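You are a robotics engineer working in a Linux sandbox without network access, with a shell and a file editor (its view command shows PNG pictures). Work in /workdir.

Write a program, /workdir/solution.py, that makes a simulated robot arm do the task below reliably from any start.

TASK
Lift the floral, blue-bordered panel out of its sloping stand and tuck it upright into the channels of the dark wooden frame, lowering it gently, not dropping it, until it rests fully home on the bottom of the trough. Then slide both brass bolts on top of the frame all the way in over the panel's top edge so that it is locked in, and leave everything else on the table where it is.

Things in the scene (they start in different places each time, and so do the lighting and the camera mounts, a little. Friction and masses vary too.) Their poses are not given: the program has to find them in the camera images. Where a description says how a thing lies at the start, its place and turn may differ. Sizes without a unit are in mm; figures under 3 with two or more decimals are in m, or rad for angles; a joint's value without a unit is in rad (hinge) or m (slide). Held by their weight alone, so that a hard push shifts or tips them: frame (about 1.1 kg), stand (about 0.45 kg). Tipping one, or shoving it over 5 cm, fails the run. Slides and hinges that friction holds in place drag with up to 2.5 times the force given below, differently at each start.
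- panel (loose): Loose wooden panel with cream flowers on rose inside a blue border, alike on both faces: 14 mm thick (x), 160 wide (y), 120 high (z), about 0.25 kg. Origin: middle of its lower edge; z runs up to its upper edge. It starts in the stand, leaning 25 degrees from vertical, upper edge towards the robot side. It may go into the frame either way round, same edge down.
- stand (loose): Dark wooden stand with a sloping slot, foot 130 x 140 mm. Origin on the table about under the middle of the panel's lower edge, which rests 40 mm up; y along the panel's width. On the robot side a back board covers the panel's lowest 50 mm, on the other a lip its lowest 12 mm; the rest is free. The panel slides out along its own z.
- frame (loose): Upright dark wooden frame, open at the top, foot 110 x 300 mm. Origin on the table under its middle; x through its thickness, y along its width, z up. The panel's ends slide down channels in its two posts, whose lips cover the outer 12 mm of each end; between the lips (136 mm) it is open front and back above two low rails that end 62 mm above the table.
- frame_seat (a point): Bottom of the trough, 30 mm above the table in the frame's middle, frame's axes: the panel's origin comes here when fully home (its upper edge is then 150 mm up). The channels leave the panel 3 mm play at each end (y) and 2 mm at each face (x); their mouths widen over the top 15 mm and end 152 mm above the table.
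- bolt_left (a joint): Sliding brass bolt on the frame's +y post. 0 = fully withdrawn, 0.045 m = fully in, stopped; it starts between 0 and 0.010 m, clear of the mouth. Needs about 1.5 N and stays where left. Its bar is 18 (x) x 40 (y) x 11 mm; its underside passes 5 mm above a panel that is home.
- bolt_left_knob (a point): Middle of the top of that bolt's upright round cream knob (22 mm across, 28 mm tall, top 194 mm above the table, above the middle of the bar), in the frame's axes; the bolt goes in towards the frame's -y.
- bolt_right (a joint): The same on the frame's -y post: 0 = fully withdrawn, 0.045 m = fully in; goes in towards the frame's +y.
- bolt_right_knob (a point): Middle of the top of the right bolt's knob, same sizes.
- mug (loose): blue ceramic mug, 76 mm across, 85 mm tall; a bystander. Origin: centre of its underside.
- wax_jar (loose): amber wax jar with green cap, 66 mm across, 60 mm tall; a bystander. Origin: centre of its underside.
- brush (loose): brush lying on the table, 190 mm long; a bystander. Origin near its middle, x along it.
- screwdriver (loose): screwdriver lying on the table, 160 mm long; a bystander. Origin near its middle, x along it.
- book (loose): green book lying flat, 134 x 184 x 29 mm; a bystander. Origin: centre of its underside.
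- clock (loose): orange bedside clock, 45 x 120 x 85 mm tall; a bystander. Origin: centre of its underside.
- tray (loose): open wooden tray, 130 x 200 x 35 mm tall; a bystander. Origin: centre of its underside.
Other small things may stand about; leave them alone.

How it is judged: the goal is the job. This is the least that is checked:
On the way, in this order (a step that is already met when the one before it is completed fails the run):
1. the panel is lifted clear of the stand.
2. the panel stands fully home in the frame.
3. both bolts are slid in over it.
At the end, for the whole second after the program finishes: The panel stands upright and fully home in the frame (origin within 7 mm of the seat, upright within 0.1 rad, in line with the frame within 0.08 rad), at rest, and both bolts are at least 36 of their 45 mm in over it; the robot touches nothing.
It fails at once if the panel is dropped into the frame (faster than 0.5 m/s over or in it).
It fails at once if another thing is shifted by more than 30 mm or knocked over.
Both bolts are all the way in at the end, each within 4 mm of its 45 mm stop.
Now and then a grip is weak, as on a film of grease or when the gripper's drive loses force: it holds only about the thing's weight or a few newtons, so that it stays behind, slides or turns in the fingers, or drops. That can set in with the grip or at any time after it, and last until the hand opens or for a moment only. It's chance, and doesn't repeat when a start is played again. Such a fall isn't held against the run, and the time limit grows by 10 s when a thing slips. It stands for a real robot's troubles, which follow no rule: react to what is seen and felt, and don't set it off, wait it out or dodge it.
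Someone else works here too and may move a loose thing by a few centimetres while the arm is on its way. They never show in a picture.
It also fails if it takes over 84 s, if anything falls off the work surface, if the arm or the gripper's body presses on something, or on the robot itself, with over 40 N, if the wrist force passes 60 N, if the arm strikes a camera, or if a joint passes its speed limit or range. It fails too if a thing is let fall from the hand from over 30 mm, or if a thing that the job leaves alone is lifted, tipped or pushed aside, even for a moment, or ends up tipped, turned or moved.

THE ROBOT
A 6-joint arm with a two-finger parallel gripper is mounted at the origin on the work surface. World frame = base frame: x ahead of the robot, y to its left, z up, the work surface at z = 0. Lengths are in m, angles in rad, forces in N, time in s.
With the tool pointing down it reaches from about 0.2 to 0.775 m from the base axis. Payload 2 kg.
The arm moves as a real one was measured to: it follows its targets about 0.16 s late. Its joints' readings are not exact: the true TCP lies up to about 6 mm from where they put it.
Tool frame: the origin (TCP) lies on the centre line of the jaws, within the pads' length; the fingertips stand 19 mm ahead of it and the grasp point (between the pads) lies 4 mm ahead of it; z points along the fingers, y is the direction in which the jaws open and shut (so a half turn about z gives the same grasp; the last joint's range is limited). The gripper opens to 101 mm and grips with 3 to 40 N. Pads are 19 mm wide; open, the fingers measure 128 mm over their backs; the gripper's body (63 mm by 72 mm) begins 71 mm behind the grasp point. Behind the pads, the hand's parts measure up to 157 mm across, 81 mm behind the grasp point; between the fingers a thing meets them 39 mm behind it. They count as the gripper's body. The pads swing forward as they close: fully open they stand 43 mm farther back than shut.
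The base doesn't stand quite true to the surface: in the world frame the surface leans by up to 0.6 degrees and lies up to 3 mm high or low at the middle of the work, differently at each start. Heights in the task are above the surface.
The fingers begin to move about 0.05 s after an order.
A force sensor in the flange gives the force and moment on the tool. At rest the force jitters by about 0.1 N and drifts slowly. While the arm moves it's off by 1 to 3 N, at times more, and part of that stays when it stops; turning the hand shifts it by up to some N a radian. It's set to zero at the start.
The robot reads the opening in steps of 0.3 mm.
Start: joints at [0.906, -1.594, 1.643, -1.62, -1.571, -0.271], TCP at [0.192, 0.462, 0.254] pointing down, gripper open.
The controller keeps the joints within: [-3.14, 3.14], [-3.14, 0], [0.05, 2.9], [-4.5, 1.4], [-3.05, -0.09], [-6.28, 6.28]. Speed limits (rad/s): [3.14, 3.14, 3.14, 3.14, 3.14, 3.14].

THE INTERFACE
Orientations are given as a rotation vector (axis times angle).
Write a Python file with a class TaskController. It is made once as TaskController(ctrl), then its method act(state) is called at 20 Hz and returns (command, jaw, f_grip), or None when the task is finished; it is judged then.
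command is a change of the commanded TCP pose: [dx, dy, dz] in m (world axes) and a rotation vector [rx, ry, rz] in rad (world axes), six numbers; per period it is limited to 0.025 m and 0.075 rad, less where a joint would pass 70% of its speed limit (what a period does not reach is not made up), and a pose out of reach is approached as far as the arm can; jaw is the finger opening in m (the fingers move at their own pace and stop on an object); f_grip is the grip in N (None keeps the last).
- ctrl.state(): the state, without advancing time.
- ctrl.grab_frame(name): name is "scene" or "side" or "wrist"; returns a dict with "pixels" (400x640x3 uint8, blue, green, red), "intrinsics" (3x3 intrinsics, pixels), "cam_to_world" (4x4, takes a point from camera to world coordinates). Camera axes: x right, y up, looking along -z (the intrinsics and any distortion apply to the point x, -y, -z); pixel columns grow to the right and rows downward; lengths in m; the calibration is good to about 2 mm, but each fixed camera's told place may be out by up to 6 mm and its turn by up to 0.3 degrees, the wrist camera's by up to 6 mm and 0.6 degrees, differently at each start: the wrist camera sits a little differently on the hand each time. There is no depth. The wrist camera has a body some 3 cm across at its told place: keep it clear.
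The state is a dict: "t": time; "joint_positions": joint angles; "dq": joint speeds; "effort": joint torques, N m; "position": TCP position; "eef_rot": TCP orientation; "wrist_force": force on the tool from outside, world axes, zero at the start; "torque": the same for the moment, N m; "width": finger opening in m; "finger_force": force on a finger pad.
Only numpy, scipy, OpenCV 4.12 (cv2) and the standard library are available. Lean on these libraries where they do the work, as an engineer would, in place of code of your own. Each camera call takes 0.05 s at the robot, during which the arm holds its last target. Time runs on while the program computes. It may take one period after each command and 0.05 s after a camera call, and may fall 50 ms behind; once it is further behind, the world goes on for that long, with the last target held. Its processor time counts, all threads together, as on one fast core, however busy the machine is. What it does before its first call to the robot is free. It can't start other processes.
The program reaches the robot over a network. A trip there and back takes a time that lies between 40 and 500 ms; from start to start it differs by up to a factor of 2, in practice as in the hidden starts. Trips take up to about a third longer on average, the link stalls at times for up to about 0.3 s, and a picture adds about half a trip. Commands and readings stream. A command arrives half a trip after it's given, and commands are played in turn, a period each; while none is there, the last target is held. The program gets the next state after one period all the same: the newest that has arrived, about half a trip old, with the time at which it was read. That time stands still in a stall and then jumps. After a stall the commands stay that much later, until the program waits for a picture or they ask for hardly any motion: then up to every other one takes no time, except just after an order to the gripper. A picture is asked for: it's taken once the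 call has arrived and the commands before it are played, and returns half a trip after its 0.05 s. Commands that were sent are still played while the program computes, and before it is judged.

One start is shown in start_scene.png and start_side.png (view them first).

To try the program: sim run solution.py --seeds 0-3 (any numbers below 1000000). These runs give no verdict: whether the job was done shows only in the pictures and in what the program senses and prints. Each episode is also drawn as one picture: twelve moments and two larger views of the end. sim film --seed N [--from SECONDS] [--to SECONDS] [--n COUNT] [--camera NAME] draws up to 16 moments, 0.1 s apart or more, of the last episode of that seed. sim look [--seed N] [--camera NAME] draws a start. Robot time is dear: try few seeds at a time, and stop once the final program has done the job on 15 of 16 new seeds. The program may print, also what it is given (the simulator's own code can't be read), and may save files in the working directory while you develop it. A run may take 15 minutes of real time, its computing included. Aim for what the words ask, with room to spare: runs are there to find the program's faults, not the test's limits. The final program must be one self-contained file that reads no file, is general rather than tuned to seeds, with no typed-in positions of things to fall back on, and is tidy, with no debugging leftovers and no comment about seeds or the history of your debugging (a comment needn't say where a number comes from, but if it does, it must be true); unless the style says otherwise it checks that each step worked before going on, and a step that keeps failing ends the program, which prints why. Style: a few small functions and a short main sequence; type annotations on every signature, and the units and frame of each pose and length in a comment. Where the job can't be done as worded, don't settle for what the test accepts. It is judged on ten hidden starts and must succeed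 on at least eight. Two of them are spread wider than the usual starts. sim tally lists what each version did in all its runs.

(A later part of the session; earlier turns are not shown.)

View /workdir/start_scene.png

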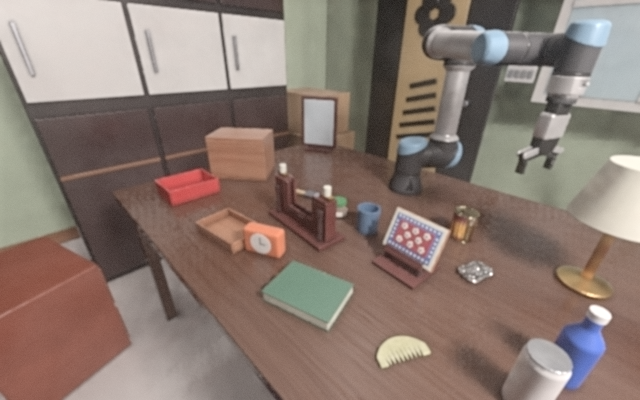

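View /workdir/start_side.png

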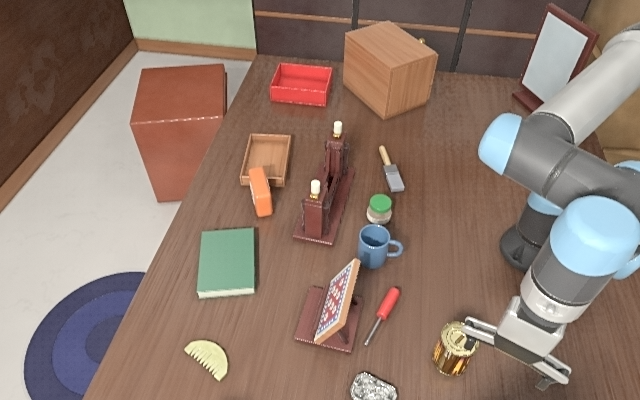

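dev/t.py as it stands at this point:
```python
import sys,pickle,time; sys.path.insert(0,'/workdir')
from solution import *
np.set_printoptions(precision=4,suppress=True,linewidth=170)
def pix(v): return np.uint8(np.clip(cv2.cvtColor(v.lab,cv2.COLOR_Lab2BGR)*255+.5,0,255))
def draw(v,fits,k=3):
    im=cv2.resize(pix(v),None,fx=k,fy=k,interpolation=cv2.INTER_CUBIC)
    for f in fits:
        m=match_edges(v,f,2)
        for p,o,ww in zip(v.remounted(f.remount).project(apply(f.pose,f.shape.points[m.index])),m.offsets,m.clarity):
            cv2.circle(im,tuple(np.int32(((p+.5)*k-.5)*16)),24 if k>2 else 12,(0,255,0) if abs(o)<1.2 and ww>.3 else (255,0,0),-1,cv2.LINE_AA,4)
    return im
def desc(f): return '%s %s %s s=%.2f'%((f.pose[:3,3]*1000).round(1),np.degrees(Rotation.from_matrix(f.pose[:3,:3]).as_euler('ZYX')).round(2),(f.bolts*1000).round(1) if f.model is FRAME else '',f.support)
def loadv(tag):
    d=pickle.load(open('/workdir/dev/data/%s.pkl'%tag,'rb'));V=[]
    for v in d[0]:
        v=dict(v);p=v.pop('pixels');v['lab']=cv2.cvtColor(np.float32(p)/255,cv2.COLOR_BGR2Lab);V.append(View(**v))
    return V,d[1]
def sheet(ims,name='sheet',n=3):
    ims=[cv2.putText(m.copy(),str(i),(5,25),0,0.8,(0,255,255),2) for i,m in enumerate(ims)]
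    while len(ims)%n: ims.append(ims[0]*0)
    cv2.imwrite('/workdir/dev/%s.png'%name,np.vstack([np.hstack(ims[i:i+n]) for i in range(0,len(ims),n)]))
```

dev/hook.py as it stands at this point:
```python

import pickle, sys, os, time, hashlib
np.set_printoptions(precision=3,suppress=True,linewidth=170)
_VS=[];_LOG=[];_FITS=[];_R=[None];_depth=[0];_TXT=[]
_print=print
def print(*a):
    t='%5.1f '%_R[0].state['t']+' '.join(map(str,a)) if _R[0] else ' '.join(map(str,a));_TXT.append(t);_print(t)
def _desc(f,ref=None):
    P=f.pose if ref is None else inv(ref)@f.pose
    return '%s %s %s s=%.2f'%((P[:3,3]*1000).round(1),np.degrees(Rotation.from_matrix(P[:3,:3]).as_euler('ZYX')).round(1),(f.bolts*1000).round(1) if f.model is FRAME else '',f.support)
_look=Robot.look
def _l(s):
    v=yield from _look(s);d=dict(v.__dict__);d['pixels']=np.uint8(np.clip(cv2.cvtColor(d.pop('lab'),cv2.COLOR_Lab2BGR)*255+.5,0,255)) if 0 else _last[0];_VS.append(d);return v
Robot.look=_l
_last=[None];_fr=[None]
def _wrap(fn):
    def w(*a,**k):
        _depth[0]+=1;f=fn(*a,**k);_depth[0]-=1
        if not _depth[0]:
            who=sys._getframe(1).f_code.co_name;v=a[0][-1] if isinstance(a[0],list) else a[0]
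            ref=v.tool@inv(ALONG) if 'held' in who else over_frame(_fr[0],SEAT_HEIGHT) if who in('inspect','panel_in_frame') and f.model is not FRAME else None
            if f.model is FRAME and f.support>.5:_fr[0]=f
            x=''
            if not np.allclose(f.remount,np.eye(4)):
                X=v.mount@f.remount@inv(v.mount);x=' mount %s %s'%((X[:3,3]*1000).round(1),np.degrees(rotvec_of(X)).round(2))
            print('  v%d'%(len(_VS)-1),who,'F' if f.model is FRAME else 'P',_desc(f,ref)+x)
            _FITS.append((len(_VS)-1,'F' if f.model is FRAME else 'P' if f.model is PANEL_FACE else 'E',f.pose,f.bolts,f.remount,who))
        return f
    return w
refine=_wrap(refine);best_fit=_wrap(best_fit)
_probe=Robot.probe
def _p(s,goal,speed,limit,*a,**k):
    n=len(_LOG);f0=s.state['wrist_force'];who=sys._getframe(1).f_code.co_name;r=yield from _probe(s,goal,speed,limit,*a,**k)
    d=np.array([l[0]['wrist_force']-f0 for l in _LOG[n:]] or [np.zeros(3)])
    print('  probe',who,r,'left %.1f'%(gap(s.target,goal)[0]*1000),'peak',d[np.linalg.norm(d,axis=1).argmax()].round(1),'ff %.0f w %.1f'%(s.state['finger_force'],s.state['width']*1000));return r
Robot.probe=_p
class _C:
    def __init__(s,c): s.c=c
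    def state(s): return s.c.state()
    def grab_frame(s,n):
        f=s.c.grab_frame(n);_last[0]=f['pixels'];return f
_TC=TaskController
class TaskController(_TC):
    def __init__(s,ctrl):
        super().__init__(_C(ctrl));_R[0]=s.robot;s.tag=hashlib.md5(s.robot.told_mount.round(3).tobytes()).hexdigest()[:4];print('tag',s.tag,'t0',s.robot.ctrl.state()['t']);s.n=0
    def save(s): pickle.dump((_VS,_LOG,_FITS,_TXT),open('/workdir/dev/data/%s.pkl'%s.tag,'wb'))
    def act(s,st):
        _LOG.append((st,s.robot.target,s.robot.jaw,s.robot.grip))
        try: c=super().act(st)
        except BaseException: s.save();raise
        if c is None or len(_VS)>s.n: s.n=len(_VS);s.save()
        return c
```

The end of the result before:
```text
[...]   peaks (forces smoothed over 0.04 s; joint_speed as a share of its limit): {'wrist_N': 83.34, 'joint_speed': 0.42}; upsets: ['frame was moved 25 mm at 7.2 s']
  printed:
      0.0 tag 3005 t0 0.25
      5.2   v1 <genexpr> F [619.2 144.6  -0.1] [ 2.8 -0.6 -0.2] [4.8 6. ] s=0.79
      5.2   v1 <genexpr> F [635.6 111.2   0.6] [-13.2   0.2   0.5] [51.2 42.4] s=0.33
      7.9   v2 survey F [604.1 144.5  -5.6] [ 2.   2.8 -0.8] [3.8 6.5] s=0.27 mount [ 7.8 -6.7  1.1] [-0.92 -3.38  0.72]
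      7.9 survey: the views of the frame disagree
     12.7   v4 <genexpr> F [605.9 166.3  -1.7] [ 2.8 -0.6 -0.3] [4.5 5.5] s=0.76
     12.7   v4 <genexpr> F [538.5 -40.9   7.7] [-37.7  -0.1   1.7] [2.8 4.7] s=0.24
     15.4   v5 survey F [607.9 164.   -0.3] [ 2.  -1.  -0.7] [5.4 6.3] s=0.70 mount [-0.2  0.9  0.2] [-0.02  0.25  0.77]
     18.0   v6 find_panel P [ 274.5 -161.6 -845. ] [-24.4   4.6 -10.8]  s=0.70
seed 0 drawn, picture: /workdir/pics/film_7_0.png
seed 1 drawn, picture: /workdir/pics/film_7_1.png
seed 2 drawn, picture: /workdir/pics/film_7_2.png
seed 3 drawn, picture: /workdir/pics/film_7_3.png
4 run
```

```bash
cd /workdir/dev; sed -i "s/hashlib.md5(s.robot.told_mount.round(3).tobytes())/hashlib.md5(np.float32(ctrl.grab_frame.__self__ is None).tobytes()+_last[0].tobytes()+str(time.time()).encode())/" hook.py; sed -i "s/np.float32(ctrl.grab_frame.__self__ is None).tobytes()+//" hook.py
cat > show.py <<'E'
from t import *
d=pickle.load(open('/workdir/dev/data/%s.pkl'%sys.argv[1],'rb'));V,L=loadv(sys.argv[1])
sel=list(map(int,sys.argv[2:])) or range(len(V))
k=1 if len(sel)>4 else 1.5
ims=[draw(V[i],[Fit({'F':FRAME,'P':PANEL_FACE,'E':PANEL_EDGE}[m],p,b,r) for j,m,p,b,r,w in d[2] if j==i and w!='<genexpr>'],k) for i in sel]
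sheet(ims,n=3 if k==1 else 2)
E
python3 show.py 3005
```

View /workdir/dev/sheet.png

View /workdir/pics/film_7_1.png

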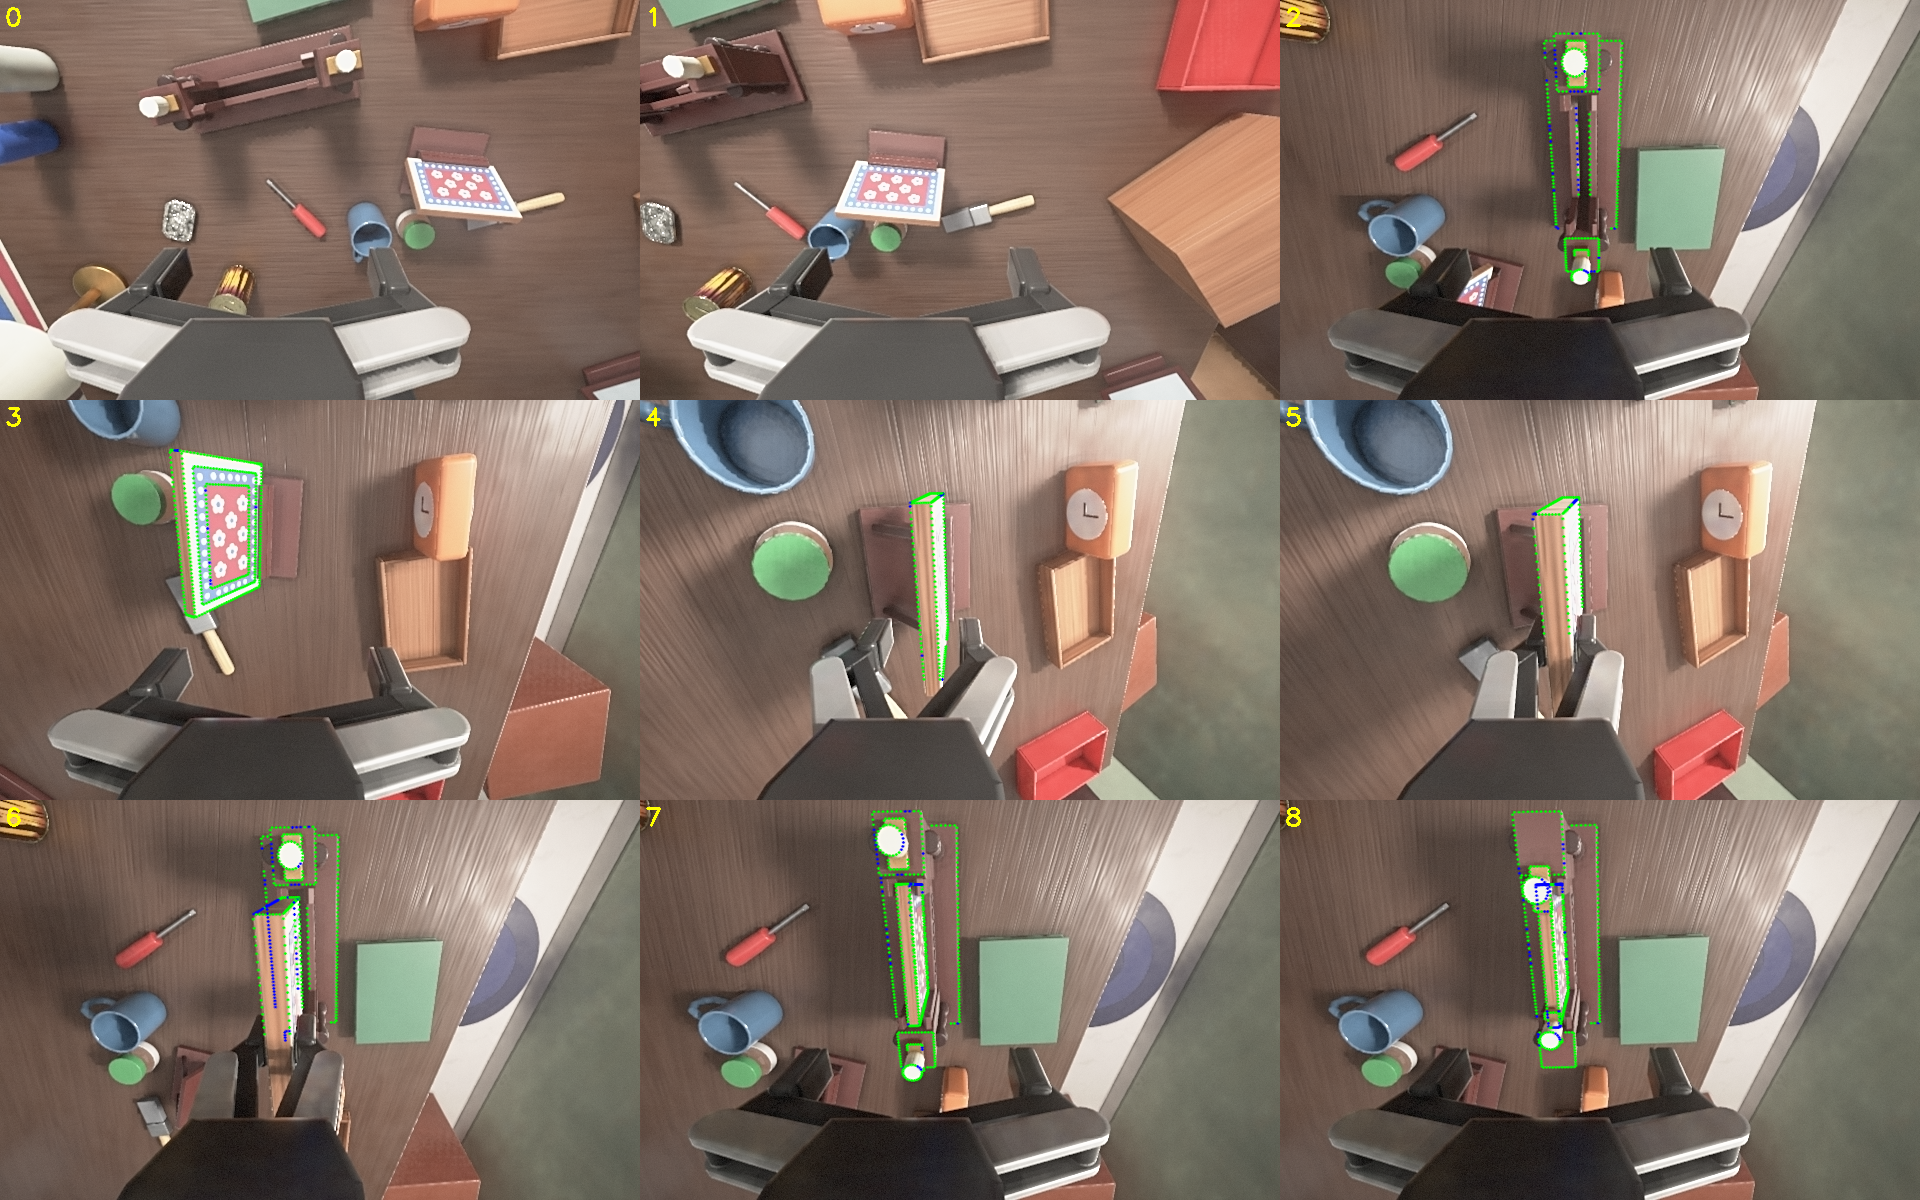

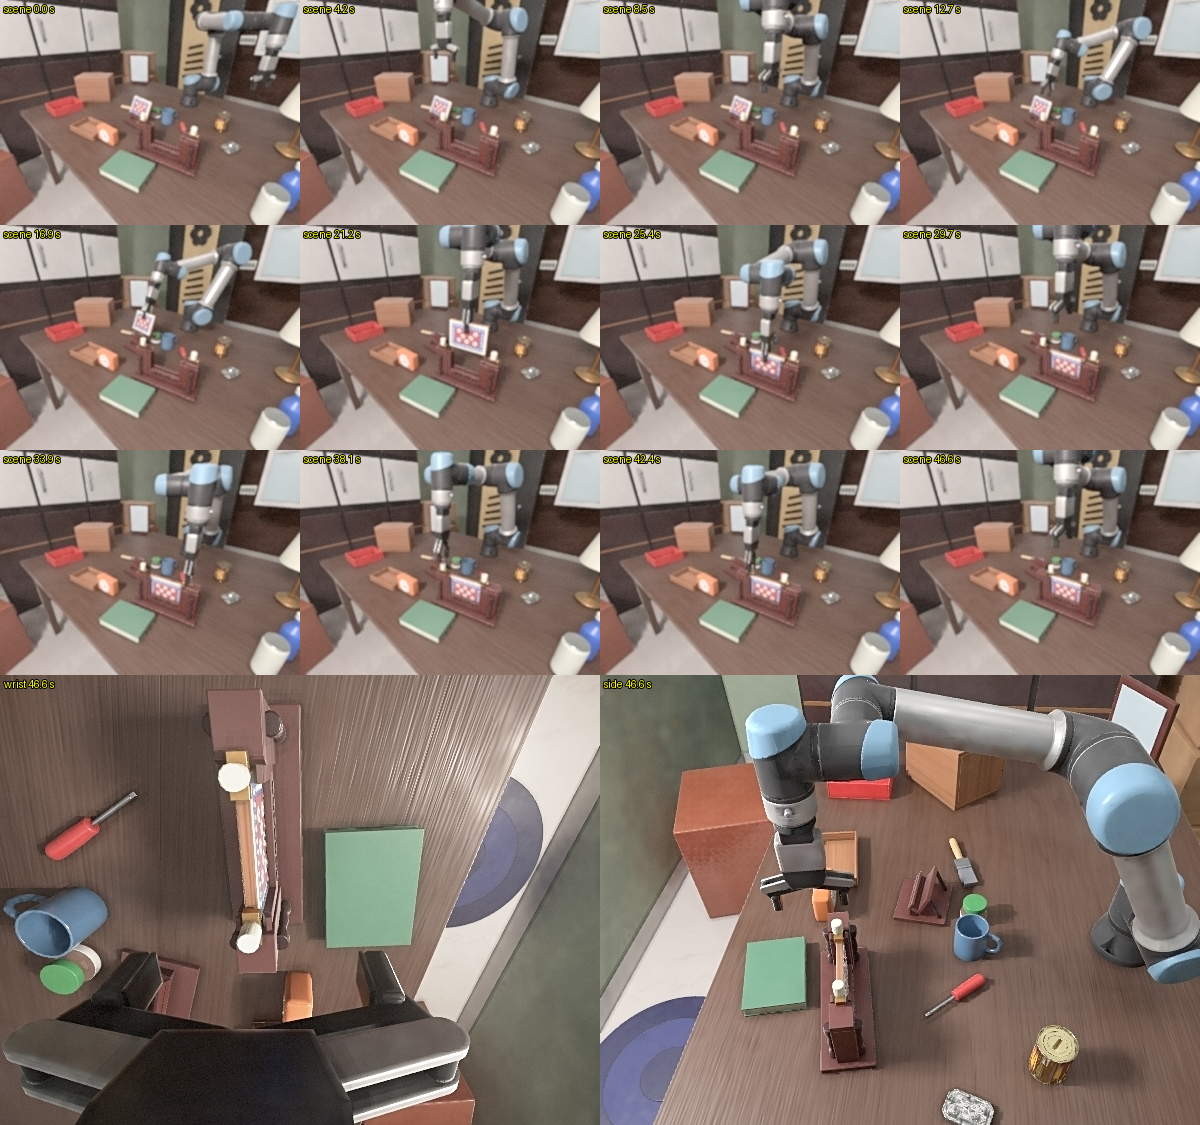

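```bash
cd /workdir; sim film --seed 3 --from 9 --to 19 --n 12 --camera wrist
```

```text
picture: /workdir/pics/part_0_3.png
```

View /workdir/pics/part_0_3.png

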